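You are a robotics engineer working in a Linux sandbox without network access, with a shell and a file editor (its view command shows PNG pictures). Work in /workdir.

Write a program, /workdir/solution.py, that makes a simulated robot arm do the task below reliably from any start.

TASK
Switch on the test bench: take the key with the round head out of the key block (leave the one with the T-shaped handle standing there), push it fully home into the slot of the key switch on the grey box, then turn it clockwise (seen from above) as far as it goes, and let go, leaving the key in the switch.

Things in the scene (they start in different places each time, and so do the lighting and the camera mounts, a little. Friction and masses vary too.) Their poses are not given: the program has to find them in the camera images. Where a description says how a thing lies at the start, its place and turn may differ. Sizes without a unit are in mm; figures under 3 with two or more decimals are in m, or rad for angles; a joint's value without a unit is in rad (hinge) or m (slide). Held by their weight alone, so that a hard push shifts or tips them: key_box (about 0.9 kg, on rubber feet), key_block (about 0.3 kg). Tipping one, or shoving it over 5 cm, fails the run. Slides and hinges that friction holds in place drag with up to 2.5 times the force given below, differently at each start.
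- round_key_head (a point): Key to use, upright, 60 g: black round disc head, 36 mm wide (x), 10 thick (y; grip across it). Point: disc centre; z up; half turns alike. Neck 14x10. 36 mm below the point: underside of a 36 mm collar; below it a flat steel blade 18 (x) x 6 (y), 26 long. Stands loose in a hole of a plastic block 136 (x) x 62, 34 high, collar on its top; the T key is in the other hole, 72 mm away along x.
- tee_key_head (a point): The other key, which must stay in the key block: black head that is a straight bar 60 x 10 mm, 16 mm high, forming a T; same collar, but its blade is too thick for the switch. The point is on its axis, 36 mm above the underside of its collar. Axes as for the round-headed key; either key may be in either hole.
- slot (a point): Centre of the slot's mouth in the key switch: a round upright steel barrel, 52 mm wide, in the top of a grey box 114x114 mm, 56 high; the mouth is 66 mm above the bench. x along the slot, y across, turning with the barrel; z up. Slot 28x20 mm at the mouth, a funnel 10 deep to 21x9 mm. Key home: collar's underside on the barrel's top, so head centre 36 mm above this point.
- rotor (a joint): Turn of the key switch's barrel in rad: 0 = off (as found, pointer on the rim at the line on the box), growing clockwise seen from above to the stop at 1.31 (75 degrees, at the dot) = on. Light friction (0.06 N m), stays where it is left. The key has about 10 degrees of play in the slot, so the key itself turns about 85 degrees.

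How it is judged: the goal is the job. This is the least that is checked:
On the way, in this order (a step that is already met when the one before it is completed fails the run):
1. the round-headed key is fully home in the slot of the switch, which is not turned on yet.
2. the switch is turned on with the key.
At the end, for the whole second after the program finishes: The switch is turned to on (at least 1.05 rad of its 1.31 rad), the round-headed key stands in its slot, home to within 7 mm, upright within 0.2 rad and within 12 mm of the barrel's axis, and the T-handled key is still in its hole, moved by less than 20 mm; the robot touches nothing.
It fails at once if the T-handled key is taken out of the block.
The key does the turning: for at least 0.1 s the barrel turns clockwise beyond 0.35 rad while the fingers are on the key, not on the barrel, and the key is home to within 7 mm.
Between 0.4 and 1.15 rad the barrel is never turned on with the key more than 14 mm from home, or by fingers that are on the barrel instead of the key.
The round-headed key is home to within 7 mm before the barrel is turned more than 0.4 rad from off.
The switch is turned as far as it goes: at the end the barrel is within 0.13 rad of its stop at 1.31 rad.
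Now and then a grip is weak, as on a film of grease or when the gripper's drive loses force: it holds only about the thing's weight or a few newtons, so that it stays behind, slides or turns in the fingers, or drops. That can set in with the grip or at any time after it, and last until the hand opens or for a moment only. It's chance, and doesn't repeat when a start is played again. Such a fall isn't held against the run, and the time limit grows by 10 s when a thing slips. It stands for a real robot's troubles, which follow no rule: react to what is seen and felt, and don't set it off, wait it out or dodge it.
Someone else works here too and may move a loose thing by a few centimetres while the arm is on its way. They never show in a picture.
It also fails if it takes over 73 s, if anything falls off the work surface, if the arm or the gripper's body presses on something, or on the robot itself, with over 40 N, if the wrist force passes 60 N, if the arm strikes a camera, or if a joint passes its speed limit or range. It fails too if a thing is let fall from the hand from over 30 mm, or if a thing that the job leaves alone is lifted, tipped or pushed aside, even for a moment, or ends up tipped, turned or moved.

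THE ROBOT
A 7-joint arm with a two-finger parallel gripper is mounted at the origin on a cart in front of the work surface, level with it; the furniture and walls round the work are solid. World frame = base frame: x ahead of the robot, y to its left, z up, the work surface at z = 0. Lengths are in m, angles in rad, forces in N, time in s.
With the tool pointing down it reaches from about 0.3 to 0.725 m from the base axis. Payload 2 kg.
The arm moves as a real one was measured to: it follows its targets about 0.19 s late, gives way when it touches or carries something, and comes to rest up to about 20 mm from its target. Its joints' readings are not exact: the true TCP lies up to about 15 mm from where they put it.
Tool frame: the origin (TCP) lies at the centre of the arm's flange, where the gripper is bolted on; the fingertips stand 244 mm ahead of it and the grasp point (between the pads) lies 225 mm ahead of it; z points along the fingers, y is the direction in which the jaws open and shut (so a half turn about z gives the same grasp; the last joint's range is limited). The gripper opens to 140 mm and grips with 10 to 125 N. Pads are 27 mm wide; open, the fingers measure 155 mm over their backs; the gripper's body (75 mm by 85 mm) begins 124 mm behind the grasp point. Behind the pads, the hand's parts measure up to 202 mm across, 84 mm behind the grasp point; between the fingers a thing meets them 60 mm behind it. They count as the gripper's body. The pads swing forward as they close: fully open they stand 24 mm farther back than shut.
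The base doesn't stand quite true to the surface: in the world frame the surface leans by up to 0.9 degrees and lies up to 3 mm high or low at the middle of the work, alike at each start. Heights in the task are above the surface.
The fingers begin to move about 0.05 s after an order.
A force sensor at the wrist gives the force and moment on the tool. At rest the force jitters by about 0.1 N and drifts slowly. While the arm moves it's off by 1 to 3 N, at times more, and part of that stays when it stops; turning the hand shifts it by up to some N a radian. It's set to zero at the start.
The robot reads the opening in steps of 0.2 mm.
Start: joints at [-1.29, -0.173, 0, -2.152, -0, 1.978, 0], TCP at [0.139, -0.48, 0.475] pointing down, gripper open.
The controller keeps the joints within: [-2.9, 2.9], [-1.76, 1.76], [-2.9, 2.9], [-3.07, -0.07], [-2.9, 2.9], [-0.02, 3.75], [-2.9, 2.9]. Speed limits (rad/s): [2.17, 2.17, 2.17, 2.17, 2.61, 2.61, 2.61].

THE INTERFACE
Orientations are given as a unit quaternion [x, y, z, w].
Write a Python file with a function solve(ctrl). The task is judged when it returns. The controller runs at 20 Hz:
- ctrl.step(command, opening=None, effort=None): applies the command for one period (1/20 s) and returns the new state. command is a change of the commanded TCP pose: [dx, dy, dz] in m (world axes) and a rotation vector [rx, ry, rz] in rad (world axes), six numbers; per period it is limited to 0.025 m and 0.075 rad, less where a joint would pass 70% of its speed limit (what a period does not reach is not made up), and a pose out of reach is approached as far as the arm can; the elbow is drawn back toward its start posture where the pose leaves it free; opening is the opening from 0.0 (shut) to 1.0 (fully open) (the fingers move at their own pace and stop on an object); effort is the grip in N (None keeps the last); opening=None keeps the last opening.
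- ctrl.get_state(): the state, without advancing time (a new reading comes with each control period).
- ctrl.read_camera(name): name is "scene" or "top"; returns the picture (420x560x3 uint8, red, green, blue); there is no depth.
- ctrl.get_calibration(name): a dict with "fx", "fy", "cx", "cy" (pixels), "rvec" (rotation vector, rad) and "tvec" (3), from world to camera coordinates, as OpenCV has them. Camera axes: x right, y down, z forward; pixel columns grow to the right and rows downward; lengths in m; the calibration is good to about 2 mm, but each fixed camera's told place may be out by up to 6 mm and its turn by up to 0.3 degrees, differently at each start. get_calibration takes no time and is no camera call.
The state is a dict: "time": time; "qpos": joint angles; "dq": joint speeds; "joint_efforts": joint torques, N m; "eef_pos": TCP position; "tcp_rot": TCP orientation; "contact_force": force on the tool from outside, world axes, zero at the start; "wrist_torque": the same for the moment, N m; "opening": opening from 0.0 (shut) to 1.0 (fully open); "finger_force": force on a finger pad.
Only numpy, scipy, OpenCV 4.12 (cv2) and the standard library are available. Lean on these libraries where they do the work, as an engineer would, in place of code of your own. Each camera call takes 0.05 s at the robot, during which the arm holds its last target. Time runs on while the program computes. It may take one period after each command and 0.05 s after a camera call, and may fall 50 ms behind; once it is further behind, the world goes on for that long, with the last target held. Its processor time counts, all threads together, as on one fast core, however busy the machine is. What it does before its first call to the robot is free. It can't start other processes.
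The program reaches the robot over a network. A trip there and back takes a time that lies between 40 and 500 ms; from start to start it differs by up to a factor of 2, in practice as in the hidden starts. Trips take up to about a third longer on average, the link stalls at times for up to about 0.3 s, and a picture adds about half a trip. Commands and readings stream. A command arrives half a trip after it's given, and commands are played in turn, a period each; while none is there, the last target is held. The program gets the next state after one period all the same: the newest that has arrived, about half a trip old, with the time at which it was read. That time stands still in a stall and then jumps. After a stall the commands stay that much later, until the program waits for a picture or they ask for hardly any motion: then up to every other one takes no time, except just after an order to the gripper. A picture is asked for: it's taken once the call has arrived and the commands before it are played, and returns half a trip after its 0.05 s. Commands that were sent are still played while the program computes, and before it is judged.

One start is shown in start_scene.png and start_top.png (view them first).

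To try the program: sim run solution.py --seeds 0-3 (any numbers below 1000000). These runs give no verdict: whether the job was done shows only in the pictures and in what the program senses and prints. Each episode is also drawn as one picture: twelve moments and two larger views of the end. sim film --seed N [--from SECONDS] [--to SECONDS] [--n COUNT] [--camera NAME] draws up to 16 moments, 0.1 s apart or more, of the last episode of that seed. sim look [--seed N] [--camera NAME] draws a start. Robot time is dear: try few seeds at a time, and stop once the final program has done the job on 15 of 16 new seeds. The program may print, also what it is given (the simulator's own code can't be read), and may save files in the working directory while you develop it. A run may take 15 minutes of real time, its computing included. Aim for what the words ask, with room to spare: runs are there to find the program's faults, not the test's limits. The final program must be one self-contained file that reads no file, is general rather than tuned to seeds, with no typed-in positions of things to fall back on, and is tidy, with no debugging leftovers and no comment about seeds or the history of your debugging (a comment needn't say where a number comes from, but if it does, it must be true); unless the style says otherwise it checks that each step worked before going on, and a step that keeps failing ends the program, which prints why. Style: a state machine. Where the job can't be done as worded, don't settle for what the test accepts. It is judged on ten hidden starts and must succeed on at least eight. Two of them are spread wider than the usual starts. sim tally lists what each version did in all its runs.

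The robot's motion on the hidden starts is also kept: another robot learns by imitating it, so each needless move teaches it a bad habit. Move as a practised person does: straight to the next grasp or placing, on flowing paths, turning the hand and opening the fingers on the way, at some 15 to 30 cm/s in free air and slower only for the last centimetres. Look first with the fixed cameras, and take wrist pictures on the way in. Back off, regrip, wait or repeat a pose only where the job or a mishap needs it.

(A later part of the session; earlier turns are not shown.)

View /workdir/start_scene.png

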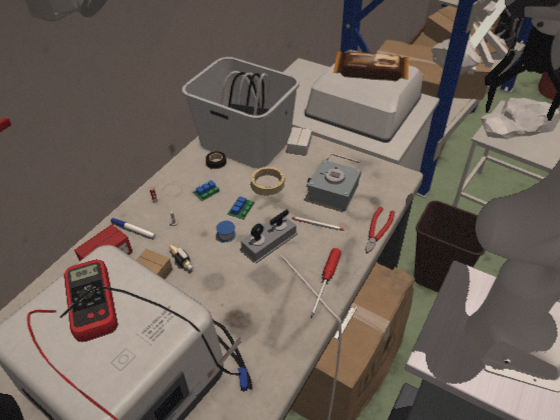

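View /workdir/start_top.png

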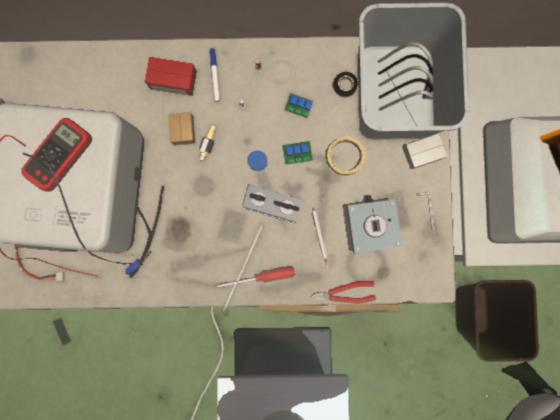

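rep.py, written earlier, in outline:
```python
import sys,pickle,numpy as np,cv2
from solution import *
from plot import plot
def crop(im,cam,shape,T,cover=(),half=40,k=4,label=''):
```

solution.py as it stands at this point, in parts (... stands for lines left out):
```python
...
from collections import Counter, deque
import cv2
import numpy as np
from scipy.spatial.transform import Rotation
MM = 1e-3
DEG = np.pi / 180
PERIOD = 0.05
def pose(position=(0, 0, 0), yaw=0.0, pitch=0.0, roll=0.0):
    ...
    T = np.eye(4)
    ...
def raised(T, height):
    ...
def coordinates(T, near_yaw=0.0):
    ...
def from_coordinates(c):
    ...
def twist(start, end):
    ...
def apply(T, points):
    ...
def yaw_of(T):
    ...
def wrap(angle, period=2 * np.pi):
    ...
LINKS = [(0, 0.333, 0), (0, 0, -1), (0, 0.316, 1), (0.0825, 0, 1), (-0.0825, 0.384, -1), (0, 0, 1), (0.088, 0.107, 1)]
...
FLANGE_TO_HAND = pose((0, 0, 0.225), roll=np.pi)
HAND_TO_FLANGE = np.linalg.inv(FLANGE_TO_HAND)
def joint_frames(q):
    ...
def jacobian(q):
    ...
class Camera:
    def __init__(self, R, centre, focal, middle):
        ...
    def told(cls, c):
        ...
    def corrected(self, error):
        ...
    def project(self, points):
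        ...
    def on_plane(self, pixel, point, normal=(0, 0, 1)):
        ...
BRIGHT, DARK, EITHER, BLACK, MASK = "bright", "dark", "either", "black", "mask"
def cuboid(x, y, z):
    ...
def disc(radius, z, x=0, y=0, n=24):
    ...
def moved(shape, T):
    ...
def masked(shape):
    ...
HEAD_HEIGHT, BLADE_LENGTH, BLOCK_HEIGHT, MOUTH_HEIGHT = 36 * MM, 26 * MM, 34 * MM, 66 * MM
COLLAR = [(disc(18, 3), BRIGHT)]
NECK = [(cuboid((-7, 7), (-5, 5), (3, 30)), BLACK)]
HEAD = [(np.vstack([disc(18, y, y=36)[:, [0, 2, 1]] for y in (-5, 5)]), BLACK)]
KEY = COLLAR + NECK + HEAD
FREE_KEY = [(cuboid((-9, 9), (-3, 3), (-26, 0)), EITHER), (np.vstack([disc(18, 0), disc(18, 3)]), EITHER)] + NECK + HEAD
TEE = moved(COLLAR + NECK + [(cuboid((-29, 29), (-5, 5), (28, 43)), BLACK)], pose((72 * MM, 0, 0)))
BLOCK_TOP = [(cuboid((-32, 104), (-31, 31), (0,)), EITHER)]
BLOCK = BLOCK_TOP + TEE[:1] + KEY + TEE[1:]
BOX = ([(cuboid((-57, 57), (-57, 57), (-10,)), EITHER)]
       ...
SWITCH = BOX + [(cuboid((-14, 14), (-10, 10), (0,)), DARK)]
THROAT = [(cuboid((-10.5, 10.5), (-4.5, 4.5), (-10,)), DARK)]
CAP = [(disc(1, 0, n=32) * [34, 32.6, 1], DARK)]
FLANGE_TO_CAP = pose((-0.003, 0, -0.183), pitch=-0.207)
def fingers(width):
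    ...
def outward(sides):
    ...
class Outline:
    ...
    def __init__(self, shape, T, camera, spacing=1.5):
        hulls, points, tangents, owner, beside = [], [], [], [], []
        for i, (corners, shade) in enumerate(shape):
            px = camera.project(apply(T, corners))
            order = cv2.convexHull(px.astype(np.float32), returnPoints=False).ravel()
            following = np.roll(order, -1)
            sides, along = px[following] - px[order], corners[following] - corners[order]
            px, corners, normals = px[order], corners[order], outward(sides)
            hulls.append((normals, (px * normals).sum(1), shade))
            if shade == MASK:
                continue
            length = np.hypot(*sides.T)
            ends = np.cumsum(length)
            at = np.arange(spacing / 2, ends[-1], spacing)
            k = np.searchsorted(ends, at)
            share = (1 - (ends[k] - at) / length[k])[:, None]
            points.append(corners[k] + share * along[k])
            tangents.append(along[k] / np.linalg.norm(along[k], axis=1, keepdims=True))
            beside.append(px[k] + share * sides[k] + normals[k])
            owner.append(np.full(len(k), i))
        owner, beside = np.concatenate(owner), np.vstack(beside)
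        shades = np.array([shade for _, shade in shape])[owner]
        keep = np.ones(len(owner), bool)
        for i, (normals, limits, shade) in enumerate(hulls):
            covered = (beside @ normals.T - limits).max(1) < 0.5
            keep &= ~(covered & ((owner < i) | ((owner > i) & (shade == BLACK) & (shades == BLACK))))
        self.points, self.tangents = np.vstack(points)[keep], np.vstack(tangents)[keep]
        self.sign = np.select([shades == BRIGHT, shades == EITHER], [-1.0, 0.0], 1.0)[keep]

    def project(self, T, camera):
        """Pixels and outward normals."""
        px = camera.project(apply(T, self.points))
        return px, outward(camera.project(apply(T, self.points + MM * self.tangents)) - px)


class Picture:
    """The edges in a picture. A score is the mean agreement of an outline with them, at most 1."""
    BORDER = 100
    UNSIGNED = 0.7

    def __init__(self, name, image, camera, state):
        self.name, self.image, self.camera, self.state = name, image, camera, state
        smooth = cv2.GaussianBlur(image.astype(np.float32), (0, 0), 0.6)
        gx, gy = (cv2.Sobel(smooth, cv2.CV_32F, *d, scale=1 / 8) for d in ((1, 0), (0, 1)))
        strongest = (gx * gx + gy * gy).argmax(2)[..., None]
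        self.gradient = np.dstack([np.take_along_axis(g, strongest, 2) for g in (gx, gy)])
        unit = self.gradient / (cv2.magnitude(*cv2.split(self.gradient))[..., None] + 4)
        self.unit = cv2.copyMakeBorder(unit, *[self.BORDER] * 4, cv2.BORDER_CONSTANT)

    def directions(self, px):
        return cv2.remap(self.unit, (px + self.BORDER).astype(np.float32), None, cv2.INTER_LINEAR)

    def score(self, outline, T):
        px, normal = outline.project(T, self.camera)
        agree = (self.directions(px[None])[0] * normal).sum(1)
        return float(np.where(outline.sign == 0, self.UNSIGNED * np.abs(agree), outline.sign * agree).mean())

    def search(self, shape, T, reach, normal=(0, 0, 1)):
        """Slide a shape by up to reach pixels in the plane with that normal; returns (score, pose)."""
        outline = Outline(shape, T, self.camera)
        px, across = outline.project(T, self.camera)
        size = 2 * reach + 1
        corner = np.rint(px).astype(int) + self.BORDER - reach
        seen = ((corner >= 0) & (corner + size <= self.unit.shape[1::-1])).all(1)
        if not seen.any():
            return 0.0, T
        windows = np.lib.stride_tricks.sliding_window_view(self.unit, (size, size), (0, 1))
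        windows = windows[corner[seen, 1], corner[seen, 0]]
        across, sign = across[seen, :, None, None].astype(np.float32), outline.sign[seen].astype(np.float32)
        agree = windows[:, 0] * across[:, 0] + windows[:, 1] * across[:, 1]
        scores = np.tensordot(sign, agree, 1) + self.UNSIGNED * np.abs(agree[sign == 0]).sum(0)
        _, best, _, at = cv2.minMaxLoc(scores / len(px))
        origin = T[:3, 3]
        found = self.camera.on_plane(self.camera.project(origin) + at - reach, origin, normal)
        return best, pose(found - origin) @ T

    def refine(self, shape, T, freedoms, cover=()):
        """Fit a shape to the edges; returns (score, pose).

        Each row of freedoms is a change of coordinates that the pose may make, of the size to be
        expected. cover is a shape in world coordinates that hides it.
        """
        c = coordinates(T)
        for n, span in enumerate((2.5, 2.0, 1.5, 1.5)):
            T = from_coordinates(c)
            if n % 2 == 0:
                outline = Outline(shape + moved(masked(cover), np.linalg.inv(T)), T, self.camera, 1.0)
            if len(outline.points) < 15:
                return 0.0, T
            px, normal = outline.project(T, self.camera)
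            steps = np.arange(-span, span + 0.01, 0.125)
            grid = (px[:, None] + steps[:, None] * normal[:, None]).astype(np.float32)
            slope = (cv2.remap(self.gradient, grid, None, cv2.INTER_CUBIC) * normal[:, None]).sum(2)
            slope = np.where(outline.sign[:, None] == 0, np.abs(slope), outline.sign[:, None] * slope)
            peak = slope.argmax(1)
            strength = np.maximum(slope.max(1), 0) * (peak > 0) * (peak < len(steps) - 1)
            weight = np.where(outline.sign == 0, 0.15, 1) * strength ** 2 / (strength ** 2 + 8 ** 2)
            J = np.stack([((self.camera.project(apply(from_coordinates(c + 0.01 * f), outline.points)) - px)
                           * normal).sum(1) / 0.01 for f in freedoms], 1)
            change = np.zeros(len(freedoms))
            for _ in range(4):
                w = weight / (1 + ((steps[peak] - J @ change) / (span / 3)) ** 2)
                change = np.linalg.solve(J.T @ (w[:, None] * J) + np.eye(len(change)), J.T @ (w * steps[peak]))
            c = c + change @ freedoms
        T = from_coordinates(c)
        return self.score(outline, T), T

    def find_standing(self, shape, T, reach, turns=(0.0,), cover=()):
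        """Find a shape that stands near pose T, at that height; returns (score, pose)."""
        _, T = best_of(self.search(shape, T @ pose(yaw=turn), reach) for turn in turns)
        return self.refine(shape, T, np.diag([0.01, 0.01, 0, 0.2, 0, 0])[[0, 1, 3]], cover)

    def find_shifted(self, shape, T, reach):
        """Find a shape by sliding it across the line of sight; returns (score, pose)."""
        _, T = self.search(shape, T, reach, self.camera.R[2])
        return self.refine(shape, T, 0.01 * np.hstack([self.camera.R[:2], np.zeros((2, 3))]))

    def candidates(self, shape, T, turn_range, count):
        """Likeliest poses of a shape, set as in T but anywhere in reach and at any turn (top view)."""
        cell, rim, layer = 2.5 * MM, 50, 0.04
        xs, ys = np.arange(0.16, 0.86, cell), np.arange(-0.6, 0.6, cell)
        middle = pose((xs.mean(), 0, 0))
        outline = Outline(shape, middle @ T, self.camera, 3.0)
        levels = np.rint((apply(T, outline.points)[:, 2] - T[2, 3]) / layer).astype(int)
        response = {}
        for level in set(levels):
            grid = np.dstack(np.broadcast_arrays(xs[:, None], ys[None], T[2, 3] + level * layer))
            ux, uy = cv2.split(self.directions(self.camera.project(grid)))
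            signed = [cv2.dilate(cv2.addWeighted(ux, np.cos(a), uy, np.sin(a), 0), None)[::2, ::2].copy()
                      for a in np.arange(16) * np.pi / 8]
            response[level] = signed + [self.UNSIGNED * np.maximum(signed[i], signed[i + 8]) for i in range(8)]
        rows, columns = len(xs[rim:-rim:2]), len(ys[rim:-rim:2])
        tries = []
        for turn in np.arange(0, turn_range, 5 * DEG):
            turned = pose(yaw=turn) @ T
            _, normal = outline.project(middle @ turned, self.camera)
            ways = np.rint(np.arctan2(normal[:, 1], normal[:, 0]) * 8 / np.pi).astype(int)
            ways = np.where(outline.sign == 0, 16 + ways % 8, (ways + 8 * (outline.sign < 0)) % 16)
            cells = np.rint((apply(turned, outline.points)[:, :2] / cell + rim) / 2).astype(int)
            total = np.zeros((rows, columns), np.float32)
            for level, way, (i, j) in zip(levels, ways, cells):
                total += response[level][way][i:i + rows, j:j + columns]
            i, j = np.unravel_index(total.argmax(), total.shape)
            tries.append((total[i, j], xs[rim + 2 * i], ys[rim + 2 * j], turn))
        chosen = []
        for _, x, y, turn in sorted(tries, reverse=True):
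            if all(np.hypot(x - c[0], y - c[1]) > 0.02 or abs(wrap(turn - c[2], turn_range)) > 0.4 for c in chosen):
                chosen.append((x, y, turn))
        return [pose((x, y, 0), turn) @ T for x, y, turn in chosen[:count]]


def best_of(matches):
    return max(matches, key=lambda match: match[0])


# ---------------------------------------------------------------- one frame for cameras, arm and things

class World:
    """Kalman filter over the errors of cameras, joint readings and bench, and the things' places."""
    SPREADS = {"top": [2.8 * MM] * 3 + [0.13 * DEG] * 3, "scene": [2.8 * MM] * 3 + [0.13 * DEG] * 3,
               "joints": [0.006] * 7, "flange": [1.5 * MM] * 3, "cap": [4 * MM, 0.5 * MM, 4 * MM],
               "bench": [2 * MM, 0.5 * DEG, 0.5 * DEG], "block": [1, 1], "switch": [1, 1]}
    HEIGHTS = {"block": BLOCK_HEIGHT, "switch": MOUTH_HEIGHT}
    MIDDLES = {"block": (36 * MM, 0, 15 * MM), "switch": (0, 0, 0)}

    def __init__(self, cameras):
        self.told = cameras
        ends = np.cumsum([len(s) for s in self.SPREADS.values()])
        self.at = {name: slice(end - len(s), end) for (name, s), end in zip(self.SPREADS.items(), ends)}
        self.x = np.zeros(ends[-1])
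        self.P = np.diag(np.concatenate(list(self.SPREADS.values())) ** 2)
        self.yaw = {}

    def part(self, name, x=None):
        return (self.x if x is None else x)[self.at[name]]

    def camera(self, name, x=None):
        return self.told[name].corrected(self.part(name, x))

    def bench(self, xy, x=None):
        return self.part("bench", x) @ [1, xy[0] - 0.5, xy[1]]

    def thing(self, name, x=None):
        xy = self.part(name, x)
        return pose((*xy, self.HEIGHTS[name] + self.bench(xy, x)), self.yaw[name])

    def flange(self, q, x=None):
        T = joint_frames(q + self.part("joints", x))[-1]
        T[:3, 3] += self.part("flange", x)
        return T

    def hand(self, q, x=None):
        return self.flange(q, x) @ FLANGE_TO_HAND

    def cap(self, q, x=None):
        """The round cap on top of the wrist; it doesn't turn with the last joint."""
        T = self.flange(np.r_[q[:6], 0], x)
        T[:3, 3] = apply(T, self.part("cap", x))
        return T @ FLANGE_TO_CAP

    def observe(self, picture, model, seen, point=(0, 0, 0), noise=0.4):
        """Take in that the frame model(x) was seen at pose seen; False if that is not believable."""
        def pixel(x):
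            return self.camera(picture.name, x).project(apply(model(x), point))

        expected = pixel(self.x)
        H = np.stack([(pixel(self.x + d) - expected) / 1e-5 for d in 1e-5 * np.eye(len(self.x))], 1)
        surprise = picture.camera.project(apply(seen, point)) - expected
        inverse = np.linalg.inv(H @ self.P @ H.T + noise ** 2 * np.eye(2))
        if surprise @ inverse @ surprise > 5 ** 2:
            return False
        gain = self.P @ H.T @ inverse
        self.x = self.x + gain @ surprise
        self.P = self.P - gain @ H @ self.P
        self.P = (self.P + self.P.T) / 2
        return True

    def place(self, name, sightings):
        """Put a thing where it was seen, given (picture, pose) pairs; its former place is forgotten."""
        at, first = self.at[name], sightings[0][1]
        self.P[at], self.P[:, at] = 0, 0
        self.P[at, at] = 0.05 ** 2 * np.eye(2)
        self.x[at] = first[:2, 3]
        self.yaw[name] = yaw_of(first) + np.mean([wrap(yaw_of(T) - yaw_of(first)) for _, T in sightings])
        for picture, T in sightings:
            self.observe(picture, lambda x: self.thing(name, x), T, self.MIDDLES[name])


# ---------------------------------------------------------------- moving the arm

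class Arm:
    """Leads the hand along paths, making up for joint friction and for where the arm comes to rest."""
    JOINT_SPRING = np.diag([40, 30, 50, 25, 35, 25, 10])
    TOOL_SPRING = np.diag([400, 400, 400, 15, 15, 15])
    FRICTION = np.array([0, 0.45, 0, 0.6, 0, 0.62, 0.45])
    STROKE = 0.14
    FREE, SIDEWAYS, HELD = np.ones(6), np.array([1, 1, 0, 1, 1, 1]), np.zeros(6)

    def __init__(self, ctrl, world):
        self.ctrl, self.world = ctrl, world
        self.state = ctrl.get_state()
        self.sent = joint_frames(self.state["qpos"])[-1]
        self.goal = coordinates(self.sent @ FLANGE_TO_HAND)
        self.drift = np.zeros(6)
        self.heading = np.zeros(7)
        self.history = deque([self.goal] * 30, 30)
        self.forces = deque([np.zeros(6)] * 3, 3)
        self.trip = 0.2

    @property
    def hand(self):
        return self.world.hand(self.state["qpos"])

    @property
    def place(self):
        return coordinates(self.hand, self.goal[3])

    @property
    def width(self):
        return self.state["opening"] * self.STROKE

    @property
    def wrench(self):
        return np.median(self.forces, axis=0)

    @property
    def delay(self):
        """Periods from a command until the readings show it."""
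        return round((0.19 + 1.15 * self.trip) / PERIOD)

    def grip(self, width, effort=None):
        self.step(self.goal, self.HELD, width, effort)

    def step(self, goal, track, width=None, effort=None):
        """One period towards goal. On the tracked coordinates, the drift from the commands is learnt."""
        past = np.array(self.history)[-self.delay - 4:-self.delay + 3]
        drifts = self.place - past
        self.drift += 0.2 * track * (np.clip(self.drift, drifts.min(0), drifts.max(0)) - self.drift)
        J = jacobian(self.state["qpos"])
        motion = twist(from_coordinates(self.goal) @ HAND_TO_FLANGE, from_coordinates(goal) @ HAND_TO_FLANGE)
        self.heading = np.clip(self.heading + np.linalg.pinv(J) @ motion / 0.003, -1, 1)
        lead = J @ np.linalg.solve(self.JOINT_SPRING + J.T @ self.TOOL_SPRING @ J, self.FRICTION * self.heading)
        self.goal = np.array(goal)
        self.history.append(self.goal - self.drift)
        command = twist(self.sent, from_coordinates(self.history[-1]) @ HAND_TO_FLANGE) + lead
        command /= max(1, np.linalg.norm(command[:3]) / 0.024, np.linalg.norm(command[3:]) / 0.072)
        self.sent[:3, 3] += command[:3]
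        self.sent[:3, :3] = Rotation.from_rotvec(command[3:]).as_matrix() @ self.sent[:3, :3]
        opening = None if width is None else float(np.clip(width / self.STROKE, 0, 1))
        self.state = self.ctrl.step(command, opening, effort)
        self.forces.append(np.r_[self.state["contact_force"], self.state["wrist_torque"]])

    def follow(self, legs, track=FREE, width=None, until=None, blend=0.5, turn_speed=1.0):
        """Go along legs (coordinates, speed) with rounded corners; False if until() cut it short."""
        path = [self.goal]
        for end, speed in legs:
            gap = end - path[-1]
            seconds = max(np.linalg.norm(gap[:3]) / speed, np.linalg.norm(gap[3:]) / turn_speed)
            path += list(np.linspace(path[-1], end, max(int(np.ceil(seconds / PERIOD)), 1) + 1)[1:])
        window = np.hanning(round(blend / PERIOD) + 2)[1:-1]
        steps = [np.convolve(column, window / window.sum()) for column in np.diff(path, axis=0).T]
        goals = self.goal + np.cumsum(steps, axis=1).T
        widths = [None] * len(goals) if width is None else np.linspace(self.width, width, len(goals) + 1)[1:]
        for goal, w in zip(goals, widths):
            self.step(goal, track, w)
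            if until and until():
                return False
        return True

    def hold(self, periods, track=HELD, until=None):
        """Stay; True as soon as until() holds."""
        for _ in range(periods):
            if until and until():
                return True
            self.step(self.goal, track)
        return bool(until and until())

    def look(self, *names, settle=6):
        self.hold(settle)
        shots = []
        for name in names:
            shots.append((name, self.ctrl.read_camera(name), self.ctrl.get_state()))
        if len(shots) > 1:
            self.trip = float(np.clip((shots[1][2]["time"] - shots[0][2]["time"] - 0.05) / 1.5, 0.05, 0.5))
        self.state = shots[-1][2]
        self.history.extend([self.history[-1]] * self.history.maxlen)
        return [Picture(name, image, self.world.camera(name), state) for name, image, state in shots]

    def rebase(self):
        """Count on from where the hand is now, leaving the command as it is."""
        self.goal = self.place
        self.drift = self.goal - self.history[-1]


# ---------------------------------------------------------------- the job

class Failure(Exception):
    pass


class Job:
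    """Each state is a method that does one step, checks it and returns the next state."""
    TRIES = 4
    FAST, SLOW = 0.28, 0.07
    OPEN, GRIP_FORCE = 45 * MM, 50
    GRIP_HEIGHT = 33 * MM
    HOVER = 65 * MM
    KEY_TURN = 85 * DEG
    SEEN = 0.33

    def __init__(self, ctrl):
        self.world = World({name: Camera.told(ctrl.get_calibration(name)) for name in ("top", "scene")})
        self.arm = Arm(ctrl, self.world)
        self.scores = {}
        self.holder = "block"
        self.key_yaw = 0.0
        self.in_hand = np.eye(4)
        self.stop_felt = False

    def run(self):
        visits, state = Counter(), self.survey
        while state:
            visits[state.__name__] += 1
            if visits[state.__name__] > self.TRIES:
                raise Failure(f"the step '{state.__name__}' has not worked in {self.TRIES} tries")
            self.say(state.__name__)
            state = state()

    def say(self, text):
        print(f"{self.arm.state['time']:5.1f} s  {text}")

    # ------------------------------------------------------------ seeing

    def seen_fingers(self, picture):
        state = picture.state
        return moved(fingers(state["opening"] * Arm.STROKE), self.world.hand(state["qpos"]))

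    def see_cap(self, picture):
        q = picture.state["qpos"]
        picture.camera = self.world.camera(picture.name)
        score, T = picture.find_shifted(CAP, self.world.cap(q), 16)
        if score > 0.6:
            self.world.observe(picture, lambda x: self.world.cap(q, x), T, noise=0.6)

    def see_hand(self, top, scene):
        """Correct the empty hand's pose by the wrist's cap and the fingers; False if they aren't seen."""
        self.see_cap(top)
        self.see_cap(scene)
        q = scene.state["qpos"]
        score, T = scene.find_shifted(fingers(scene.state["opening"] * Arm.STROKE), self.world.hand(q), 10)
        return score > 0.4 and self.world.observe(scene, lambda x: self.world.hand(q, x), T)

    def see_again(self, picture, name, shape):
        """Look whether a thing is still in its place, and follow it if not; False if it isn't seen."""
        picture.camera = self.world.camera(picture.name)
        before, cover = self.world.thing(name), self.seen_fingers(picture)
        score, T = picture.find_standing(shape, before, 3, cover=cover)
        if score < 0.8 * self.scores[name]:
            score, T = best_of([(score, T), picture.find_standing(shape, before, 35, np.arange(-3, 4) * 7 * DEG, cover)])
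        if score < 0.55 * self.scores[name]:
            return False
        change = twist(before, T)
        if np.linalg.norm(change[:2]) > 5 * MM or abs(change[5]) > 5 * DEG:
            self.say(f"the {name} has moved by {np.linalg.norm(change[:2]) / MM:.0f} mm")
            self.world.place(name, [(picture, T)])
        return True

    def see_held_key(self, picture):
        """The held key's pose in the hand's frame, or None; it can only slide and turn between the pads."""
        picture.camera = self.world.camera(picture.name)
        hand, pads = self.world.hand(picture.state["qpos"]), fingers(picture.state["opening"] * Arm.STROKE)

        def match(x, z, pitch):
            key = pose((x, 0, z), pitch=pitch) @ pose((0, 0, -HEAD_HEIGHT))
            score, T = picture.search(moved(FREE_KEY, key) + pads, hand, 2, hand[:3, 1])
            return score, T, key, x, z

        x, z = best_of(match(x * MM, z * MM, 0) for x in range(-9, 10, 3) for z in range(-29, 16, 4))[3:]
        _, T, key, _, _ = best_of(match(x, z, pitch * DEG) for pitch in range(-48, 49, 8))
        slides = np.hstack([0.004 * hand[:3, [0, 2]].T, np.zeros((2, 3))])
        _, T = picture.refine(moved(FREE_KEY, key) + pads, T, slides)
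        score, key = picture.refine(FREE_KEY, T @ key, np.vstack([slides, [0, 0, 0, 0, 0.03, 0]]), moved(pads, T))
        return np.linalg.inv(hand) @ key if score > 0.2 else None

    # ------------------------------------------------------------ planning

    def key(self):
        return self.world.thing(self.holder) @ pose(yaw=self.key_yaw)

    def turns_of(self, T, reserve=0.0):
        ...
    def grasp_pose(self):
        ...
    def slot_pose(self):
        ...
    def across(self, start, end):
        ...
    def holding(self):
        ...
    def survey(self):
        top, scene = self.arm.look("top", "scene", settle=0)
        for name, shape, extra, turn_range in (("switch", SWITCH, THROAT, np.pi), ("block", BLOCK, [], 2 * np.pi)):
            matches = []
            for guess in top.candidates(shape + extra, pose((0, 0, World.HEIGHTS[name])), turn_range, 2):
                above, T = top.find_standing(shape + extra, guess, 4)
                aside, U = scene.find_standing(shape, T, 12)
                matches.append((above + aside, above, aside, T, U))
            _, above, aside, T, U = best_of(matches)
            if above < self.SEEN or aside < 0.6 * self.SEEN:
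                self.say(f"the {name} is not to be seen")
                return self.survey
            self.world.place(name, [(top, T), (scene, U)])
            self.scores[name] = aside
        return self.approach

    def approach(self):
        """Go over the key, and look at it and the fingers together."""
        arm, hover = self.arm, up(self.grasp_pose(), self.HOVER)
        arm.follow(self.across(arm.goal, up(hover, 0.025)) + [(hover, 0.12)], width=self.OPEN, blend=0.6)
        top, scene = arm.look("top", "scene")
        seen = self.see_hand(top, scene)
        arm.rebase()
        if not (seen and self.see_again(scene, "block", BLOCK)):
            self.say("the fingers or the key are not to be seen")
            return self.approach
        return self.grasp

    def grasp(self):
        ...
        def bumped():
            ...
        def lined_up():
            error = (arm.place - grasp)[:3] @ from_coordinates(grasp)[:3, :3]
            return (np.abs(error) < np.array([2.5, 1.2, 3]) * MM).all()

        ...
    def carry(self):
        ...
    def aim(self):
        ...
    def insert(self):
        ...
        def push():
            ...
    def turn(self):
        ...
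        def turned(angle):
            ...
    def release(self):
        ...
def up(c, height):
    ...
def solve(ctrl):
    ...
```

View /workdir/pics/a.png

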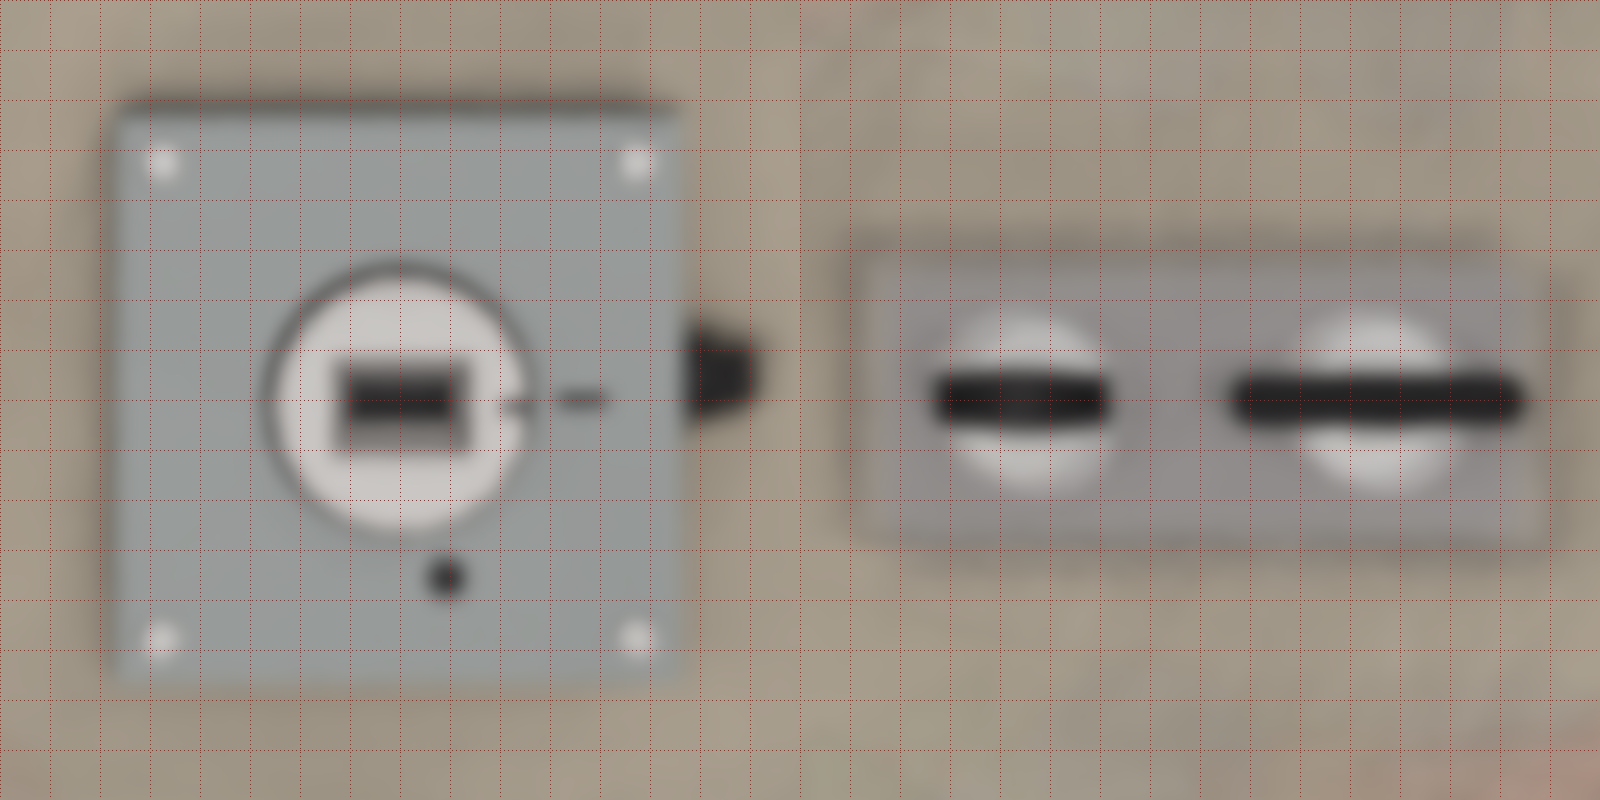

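```bash
cd /workdir; cat > ed.py <<'E'
class Ed:
    def __init__(s,f='solution.py'): s.f=f;s.s=open(f).read()
    def rep(s,a,b):
        assert s.s.count(a)==1,(s.s.count(a),a)
        s.s=s.s.replace(a,b)
    def between(s,a,b,new):
        i=s.s.index(a);j=s.s.index(b,i) if b else len(s.s);s.s=s.s[:i]+new+s.s[j:]
    def save(s): open(s.f,'w').write(s.s)
E
python3 - <<'E'
from ed import Ed
e=Ed()
e.between("BOX = (","CAP = ",'''BOX = [(cuboid((57, 72), (-8, 8), (-46, -30)), DARK),  # cable gland
       (cuboid((-57, 57), (-57, 57), (-64, -10)), EITHER), (cuboid((-57, 57), (-57, 57), (-10,)), EITHER),
       *[(disc(3.5, -9, x, y, 8), BRIGHT) for x in (-47.5, 47.5) for y in (-47.5, 47.5)],
       (cuboid((31, 42), (-2, 2), (-10,)), DARK), (disc(3.5, -10, 9.4, -35.5, 8), DARK),  # off and on marks
       (np.vstack([disc(26, -10), disc(26, 0)]), EITHER), (disc(26, 0), BRIGHT)]
SWITCH = BOX + [(cuboid((-14, 14), (-10, 10), (0,)), DARK)]
SWITCH_FROM_ABOVE = SWITCH[2:-3] + SWITCH[-2:] + [(cuboid((-10.5, 10.5), (-4.5, 4.5), (-10,)), DARK)]
''')
e.between("class Picture:","    def refine(",'''class Picture:
    """The edges in a picture. A score is an outline's mean agreement with them: 0 by chance, at most 1."""
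    BORDER = 100

    def __init__(self, name, image, camera, state):
        self.name, self.image, self.camera, self.state = name, image, camera, state
        smooth = cv2.GaussianBlur(image.astype(np.float32), (0, 0), 0.6)
        gx, gy = (cv2.Sobel(smooth, cv2.CV_32F, *d, scale=1 / 8) for d in ((1, 0), (0, 1)))
        strongest = (gx * gx + gy * gy).argmax(2)[..., None]
        gx, gy = (np.take_along_axis(g, strongest, 2)[..., 0] for g in (gx, gy))
        self.gradient = cv2.merge([gx, gy])
        size = cv2.magnitude(gx, gy) + 1e-6
        x, y, strength = gx / size, gy / size, size / (size + 2.5)
        # The edge's direction, and its doubled direction, which is the same for either shade.
        field = cv2.merge([strength * c for c in (x, y, x * x - y * y, 2 * x * y)])
        self.field = cv2.copyMakeBorder(field, *[self.BORDER] * 4, cv2.BORDER_CONSTANT)

    def edges_at(self, px):
        return cv2.remap(self.field, (px + self.BORDER).astype(np.float32), None, cv2.INTER_LINEAR)

    def score(self, outline, T):
        px, normal = outline.project(T, self.camera)
        return float((self.edges_at(px[None])[0] * outline.pattern(normal)).sum() / outline.weight)

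    def search(self, outline, T, reach, normal=(0, 0, 1)):
        """Slide an outline by up to reach pixels in the plane with that normal; returns (score, pose)."""
        px, across = outline.project(T, self.camera)
        size = 2 * reach + 1
        corner = np.rint(px).astype(int) + self.BORDER - reach
        seen = ((corner >= 0) & (corner + size <= self.field.shape[1::-1])).all(1)
        if not seen.any():
            return 0.0, T
        windows = np.lib.stride_tricks.sliding_window_view(self.field, (size, size, 4))
        windows = windows[corner[seen, 1], corner[seen, 0], 0].reshape(-1, size * size, 4)
        scores = (windows @ outline.pattern(across)[seen, :, None]).sum(0).reshape(size, size)
        _, best, _, at = cv2.minMaxLoc(scores)
        origin = T[:3, 3]
        found = self.camera.on_plane(self.camera.project(origin) + at - reach, origin, normal)
        return best / outline.weight, pose(found - origin) @ T

''')
e.rep('''[-1.0, 0.0], 1.0)[keep]
''','''[-1.0, 0.0], 1.0)[keep]
        self.unsigned = 0.5 * (self.sign == 0)
        self.weight = max(np.abs(self.sign).sum() + self.unsigned.sum(), 1)

    def pattern(self, normal):
        """What a picture's edge field is expected to hold at the points, weighted."""
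        x, y = normal.T
        return np.c_[self.sign * x, self.sign * y, self.unsigned * (x * x - y * y), self.unsigned * 2 * x * y].astype(np.float32)
''')
e.rep('''        _, T = best_of(self.search(shape, T @ pose(yaw=turn), reach) for turn in turns)
''','''        trials = [T @ pose(yaw=turn) for turn in turns]
        _, T = best_of(self.search(Outline(shape, trial, self.camera), trial, reach) for trial in trials)
''')
e.rep("self.search(shape, T, reach, self.camera.R[2])","self.search(Outline(shape, T, self.camera), T, reach, self.camera.R[2])")
e.rep("ux, uy = cv2.split(self.directions(self.camera.project(grid)))","ux, uy = cv2.split(self.edges_at(self.camera.project(grid)))[:2]")
e.rep("[self.UNSIGNED * np.maximum","[0.6 * np.maximum")
e.rep('''            score, T = picture.search(moved(FREE_KEY, key) + pads, hand, 2, hand[:3, 1])
            return score, T, key, x, z
''','''            outline = Outline(moved(FREE_KEY, key) + pads, hand, picture.camera, 1.0)
            score, T = picture.search(outline, hand, 2, hand[:3, 1])
            return score * outline.weight, T, key, x, z
''')
e.rep('''shape, extra, turn_range in (("switch", SWITCH, THROAT, np.pi), ("block", BLOCK, [], 2 * np.pi)):''','''shape, from_above, count in (("switch", SWITCH, SWITCH_FROM_ABOVE, 4), ("block", BLOCK, BLOCK, 2)):''')
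e.rep("top.candidates(shape + extra, pose((0, 0, World.HEIGHTS[name])), turn_range, 2)","top.candidates(from_above, pose((0, 0, World.HEIGHTS[name])), count)")
e.rep("top.find_standing(shape + extra, guess, 4)","top.find_standing(from_above, guess, 4)")
e.rep("def candidates(self, shape, T, turn_range, count)","def candidates(self, shape, T, count)")
e.rep("np.arange(0, turn_range, 5 * DEG)","np.arange(0, 360, 5) * DEG")
e.rep("wrap(turn - c[2], turn_range)","wrap(turn - c[2])")
e.save()
E
cat > t9.py <<'E'
from rep import *
import glob,time
np.set_printoptions(precision=1,suppress=True)
ims=[]
class Fake:
    def __init__(s,d): s.d=d
    def get_calibration(s,n): return s.d['cal'][n]
    def get_state(s): return s.d['pics'][0]['state']
for fn in sys.argv[1:]:
    d=pickle.load(open(fn,'rb'));j=Job(Fake(d));W=j.world
    P=lambda i:Picture(d['pics'][i]['name'],d['pics'][i]['image'],W.camera(d['pics'][i]['name']),d['pics'][i]['state'])
    j.arm.look=lambda *a,**k:[P(0),P(1)]
    j.survey();j.see_hand(P(2),P(3));print(fn,j.scores,W.yaw)
    if len(d['pics'])<6: continue
    j.see_cap(P(4));sc=P(5);T=W.thing('switch');cover=j.seen_fingers(sc)
    t=time.process_time();s,U=sc.find_standing(SWITCH,T,25,np.arange(-2,3)*6*DEG,cover);print(' sw %.2f'%s,twist(T,U)[[0,1,5]]*[1e3,1e3,57.3],time.process_time()-t)
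    print('  rivals',np.round([sc.search(Outline(SWITCH,V,sc.camera),V,10)[0] for V in [pose((.05*np.cos(a),.05*np.sin(a),0))@U for a in range(6)]],2)*100)
    ims.append(crop(sc.image,sc.camera,SWITCH,U,cover,half=35,k=6))
    t=time.process_time();K=j.see_held_key(sc);print(' key',coordinates(K)*1e3,time.process_time()-t)
    H=W.hand(sc.state['qpos']);ims.append(crop(sc.image,sc.camera,FREE_KEY,H@K,cover,half=35,k=6))
sheet(ims,4)
E
OMP_NUM_THREADS=1 python3 t9.py data/r_*
```

View /workdir/pics/a.png

```text
data/r_9132974961.pkl {'switch': 0.661152589783188, 'block': 0.6641138662206064} {'switch': np.float64(0.36993490641093735), 'block': np.float64(1.8325567416425423)}
 sw 0.41 [-0.6 -0.1  0.7] 0.05260555
  rivals [11. 10. 19. 11.  9. 21.]
 key [  7.1  -0.  -67.9  -0.1   8.   -0. ] 0.28691526
data/r_9305518737.pkl {'switch': 0.6467492087261858, 'block': 0.7012068350103837} {'switch': np.float64(-0.3270048511354251), 'block': np.float64(-1.6479618702679164)}
 sw 0.53 [16.4 -9.2  0.3] 0.052814919999999876
  rivals [17. 26. 27. 17. 16. 19.]
 key [  3.1   0.  -40.6   0.3 -20.6  -0. ] 0.2813057189999997
data/r_9314842504.pkl {'switch': 0.661152589783188, 'block': 0.6641138662206064} {'switch': np.float64(0.36993490641093735), 'block': np.float64(1.8325567416425423)}
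 sw 0.40 [-0.4  0.   1. ] 0.05271656900000021
  rivals [10.  9. 19.  8.  9. 23.]
 key [  7.7   0.  -66.9  -0.    0.6  -0. ] 0.2831926899999999
data/r_9320915823.pkl {'switch': 0.663709403642642, 'block': 0.6318478817575832} {'switch': np.float64(0.06966232860743882), 'block': np.float64(-2.0415294681290432)}
 sw 0.37 [-12.2  22.4   0.2] 0.05502895999999957
  rivals [11. 11. 25. 11. 21. 26.]
 key [  4.1   0.  -32.4   0.  -12.8  -0. ] 0.28815367899999966
data/r_9331325312.pkl {'switch': 0.6493620439009233, 'block': 0.7612080097198486} {'switch': np.float64(-0.38952337567575906), 'block': np.float64(-1.0325614399313336)}
```

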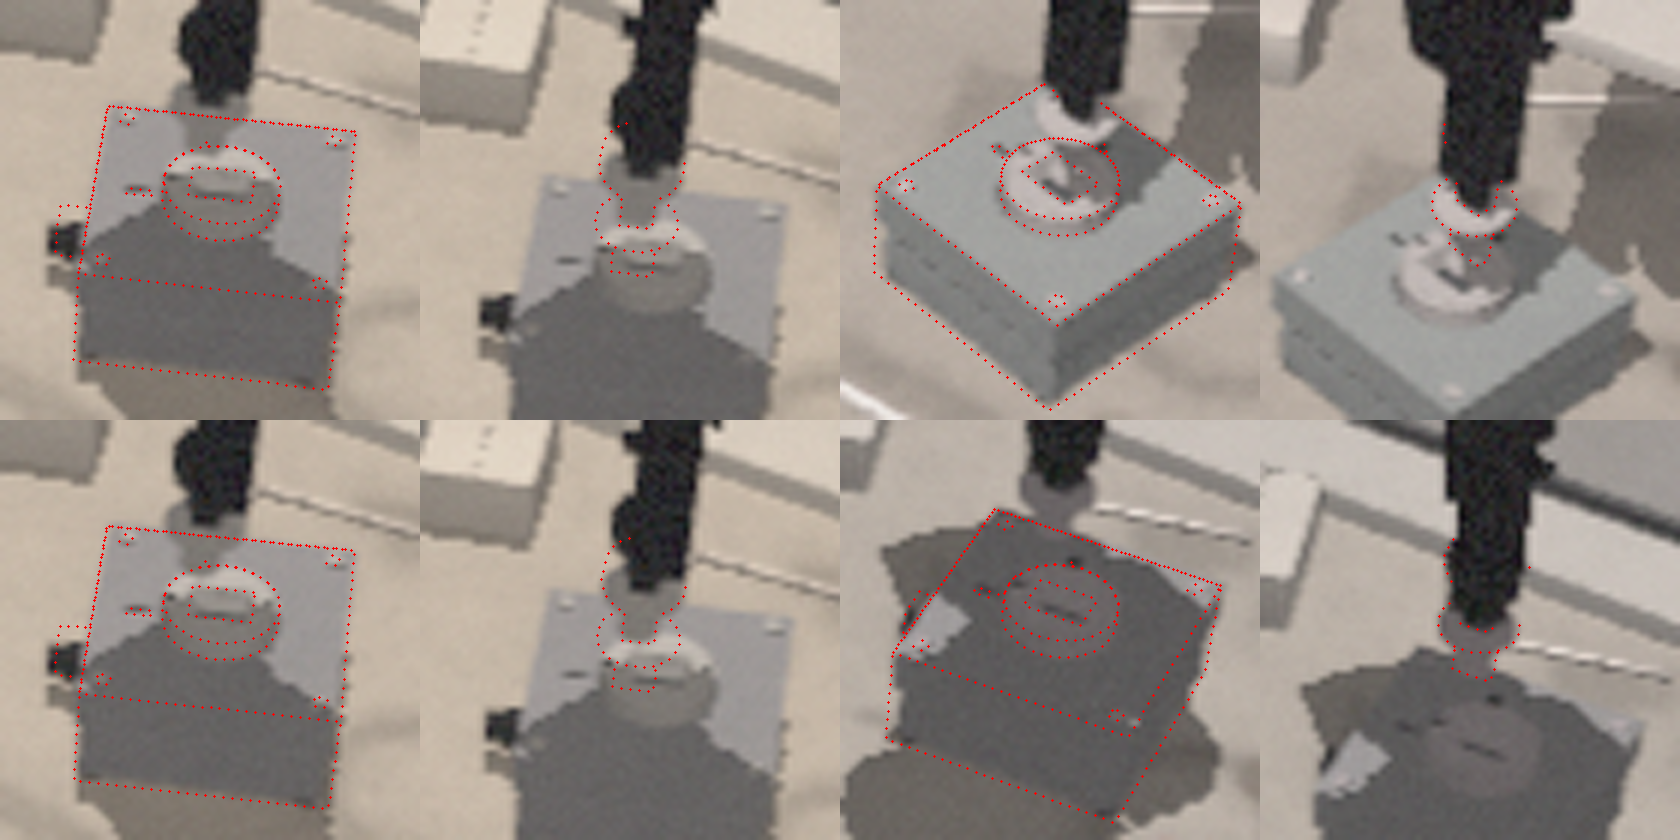

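```bash
cd /workdir; python3 - <<'E'
from ed import Ed
e=Ed()
e.rep("(-46, -30)), DARK)","(-56, -40)), DARK)")
e.between("    def see_again(","    # ------------------------------------------------------------ planning",'''    def see_again(self, picture, name, shape, least=0.27):
        """Look whether a thing is still in its place, and follow it if not; False if it isn't seen."""
        picture.camera = self.world.camera(picture.name)
        before = self.world.thing(name)
        score, T = picture.find_standing(shape, before, 28, np.arange(-2, 3) * 7 * DEG, self.seen_fingers(picture))
        if score < least:
            return False
        change = twist(before, T)
        if np.linalg.norm(change[:2]) > 4 * MM or abs(change[5]) > 4 * DEG:
            self.say(f"the {name} has moved by {np.linalg.norm(change[:2]) / MM:.0f} mm")
            self.world.place(name, [(picture, T)])
        return True

    def see_held_key(self, picture):
        """The held key's pose in the hand's frame, or None; it can only slide and turn between the pads."""
        camera = picture.camera = self.world.camera(picture.name)
        hand, pads = self.world.hand(picture.state["qpos"]), fingers(picture.state["opening"] * Arm.STROKE)
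        column, row = np.rint(camera.project(apply(hand, (0, 0, 0.01)))).astype(int)
        black = np.median(picture.image[row - 3:row + 4, column - 2:column + 3])
        silhouette = Picture(picture.name, np.minimum(picture.image, np.uint8(min(black + 30, 255))), camera, picture.state)
        expected = apply(self.in_hand, (0, 0, HEAD_HEIGHT))

        def match(x, z, pitch):
            key = pose((x, 0, z), pitch=pitch) @ pose((0, 0, -HEAD_HEIGHT))
            outline = Outline(moved(FREE_KEY, key) + pads, hand, camera, 1.0)
            score, T = picture.search(outline, hand, 2, hand[:3, 1])
            slip = min(abs(z - expected[2]) / 0.01, 1) + min(abs(pitch) / 0.2, 1)
            return (score + silhouette.score(outline, T)) * outline.weight - 4 * slip, T, key, x, z

        x, z = best_of(match(x * MM, z * MM, 0) for x in range(-9, 10, 3) for z in range(-25, 16, 4))[3:]
        _, T, key, _, _ = best_of(match(x, z, pitch * DEG) for pitch in range(-48, 49, 8))
        slides = np.hstack([0.004 * hand[:3, [0, 2]].T, np.zeros((2, 3))])
        _, T = picture.refine(moved(FREE_KEY, key) + pads, T, slides)
        score, key = picture.refine(FREE_KEY, T @ key, np.vstack([slides, [0, 0, 0, 0, 0.02, 0]]), moved(pads, T))
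        return np.linalg.inv(hand) @ key if score > 0.2 else None

''')
e.rep("            self.scores[name] = aside\n","")
e.rep("        self.scores = {}\n","")
e.rep('''        return self.grasp

''','''        self.see_again(scene, "switch", SWITCH, least=0.5)
        return self.grasp

''')
e.rep("np.array([2.5, 1.2, 3])","np.array([3, 1.8, 3])")
e.rep("[-self.delay - 4:-self.delay + 3]","[-self.delay - 3:-self.delay + 2]")
e.rep("self.drift += 0.2 *","self.drift += 0.25 *")
e.save()
E
sed -i 's/j.scores,//' t9.py; OMP_NUM_THREADS=1 python3 t9.py data/r_* | grep -v riv; sim run dev.py --seeds 1-5
```

```text
data/r_9132974961.pkl {'switch': np.float64(0.3666888054982988), 'block': np.float64(1.8325567416425423)}
 sw 0.40 [-0.6 -0.1  0.7] 0.05072204899999999
 key [  6.8   0.  -40.3   0.2 -14.7  -0. ] 0.28575847
data/r_9305518737.pkl {'switch': np.float64(-0.32710027773603545), 'block': np.float64(-1.6479618702679164)}
 sw 0.54 [16.3 -9.2  0.3] 0.05820550000000013
 key [  2.8   0.  -40.6   0.2 -11.7  -0. ] 0.30071307
data/r_9314842504.pkl {'switch': np.float64(0.3666888054982988), 'block': np.float64(1.8325567416425423)}
 sw 0.40 [-0.4 -0.1  0.9] 0.05242199000000003
 key [  7.5   0.  -38.9   0.4 -20.6  -0. ] 0.2851431999999998
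data/r_9320915823.pkl {'switch': np.float64(0.06869492091356222), 'block': np.float64(-2.0415294681290432)}
 sw 0.36 [-12.8  22.3  -0.3] 0.05182422000000031
 key [  3.9  -0.  -32.4   0.   -6.6  -0. ] 0.285435541
data/r_9331325312.pkl {'switch': np.float64(-0.3895129471508299), 'block': np.float64(-1.0325614399313336)}
seed 1: ran (10.62 s, 0.41 s of it while the program computed)
  peaks (forces smoothed over 0.04 s; joint_speed as a share of its limit): {'wrist_N': 3.83, 'joint_speed': 0.34}
  printed:
      0.0 s  survey
      0.5 s  approach
      5.6 s  grasp
      7.9 s  carry
    Traceback (most recent call last):
      File "/workdir/dev.py", line 25, in solve
        try: job.run()
             ~~~~~~~^^
      File "solution.py", line 538, in run
        state = state()
      File "solution.py", line 709, in carry
        raise Failure("lost")
    sol.Failure: lost
    
    /workdir/data/r_9663818274.pkl trip 0.19 bench [1.4 1.9 0.4] cap [1.1 0.  2.1] j [ 3.9 10.8  3.7 -6.7  3.6 -1.1 -0. ]
seed 2: ran (20.9 s, 0.61 s of it while the program computed)
  peaks (forces smoothed over 0.04 s; joint_speed as a share of its limit): {'wrist_N': 8.2, 'joint_speed': 0.59}; upsets: ['key_box was moved 19 mm at 9.5 s']
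  printed:
      0.0 s  survey
      0.5 s  approach
      5.2 s  grasp
      7.3 s  carry
     10.0 s  aim
     10.9 s  the switch has moved by 19 mm
    [  0.    0.  -34.5   0.    0.    0. ] [  3.5   0.  -40.3   0.2 -17.6  -0. ]
     10.9 s  insert
    insert [ 3.2 -4.  -2.4 -2.3 -4.8 -1.1] [-1.70860258 -0.70960898  6.15644549 -0.22692909  0.43670259 -0.0106671 ]
     13.6 s  turn
    turn True 90.79645624596964 [-1.45586722 -0.78696952  1.74999082 -0.0763642   0.23276378  0.20872033]
     17.3 s  release
    /workdir/data/r_9674937122.pkl trip 0.12 bench [0.8 0.9 0.6] cap [1.9 0.1 1.5] j [ 2.3 11.6  2.1 -5.7  6.4  0.2 -0. ]
seed 3: ran (22.64 s, 0.64 s of it while the program computed)
  peaks (forces smoothed over 0.04 s; joint_speed as a share of its limit): {'wrist_N': 7.59, 'joint_speed': 0.6}; upsets: ['key_box was moved 25 mm at 2.6 s']
  printed:
      0.0 s  survey
      0.6 s  approach
      5.5 s  grasp
      7.6 s  carry
     11.1 s  aim
     12.2 s  the switch has moved by 25 mm
    [  0.    0.  -32.4   0.    0.    0. ] [  4.1  -0.  -31.9   0.   -4.1  -0. ]
     12.2 s  insert
    insert [ -1.9   0.5   0.6   7.  -15.3  -2.1] [-0.74110637 -0.1305652   6.52463554 -0.13763772  0.34915896 -0.02131005]
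     14.9 s  turn
    turn True 90.32002089828818 [ 1.70560087 -2.36720269 -1.29704444 -0.62866624 -0.63728942  0.187295  ]
     18.6 s  release
    /workdir/data/r_9679820173.pkl trip 0.23 bench [ 1.1  0.2 -3.9] cap [1.7 0.1 1.6] j [ 2.1 11.3  1.7 -6.9  3.4 -2.2 -0. ]
seed 4: ran (20.47 s, 0.63 s of it while the program computed)
  peaks (forces smoothed over 0.04 s; joint_speed as a share of its limit): {'wrist_N': 8.53, 'joint_speed': 0.54}
  printed:
      0.0 s  survey
      0.5 s  approach
      4.9 s  grasp
      7.1 s  carry
     10.0 s  aim
    [  0.   0. -33.   0.   0.   0.] [  7.9   0.  -36.8   0.   -2.2  -0. ]
     10.8 s  insert
    insert [  2.6  -3.3  -2.2  -3.4 -14.7   3. ] [-0.57772576 -1.17640753  7.98972433 -0.50058445  0.08212945 -0.03195755]
     13.2 s  turn
    turn True 91.12538355895941 [-0.71339791 -0.56089311  1.4402817  -0.39311238  0.06970054  0.22504818]
     16.9 s  release
    /workdir/data/r_9675997740.pkl trip 0.14 bench [ 0.9  1.8 -5.4] cap [1.1 0.1 0.3] j [ 0.1  7.8  0.5 -8.1  2.8 -4.3 -0. ]
seed 5: ran (22.12 s, 0.62 s of it while the program computed)
  peaks (forces smoothed over 0.04 s; joint_speed as a share of its limit): {'wrist_N': 8.71, 'joint_speed': 0.57}
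  printed:
      0.0 s  survey
      0.8 s  approach
      5.7 s  grasp
      8.0 s  carry
     11.2 s  aim
    [  0.    0.  -33.7   0.    0.    0. ] [  4.4   0.  -39.1   0.1 -10.7  -0. ]
     12.1 s  insert
    insert [  1.8  -3.6  -2.9   0.4 -12.   -2.1] [-0.14424969 -1.24365996  6.51835434 -0.55525213  0.14527303 -0.01444155]
     14.5 s  turn
    turn True 90.48325865396939 [ 0.67845321 -0.35801955  1.01461354 -0.00234536 -0.32772993  0.16927332]
     18.2 s  release
    /workdir/data/r_9718782234.pkl trip 0.18 bench [ 1.1  2.3 -0.1] cap [1.6 0.1 1.2] j [ 1.2 12.5 -0.1 -6.3  4.3 -2.5 -0.1]
seed 1 drawn, picture: /workdir/pics/film_15_1.png
seed 2 drawn, picture: /workdir/pics/film_15_2.png
seed 3 drawn, picture: /workdir/pics/film_15_3.png
seed 4 drawn, picture: /workdir/pics/film_15_4.png
seed 5 drawn, picture: /workdir/pics/film_15_5.png
5 run
```

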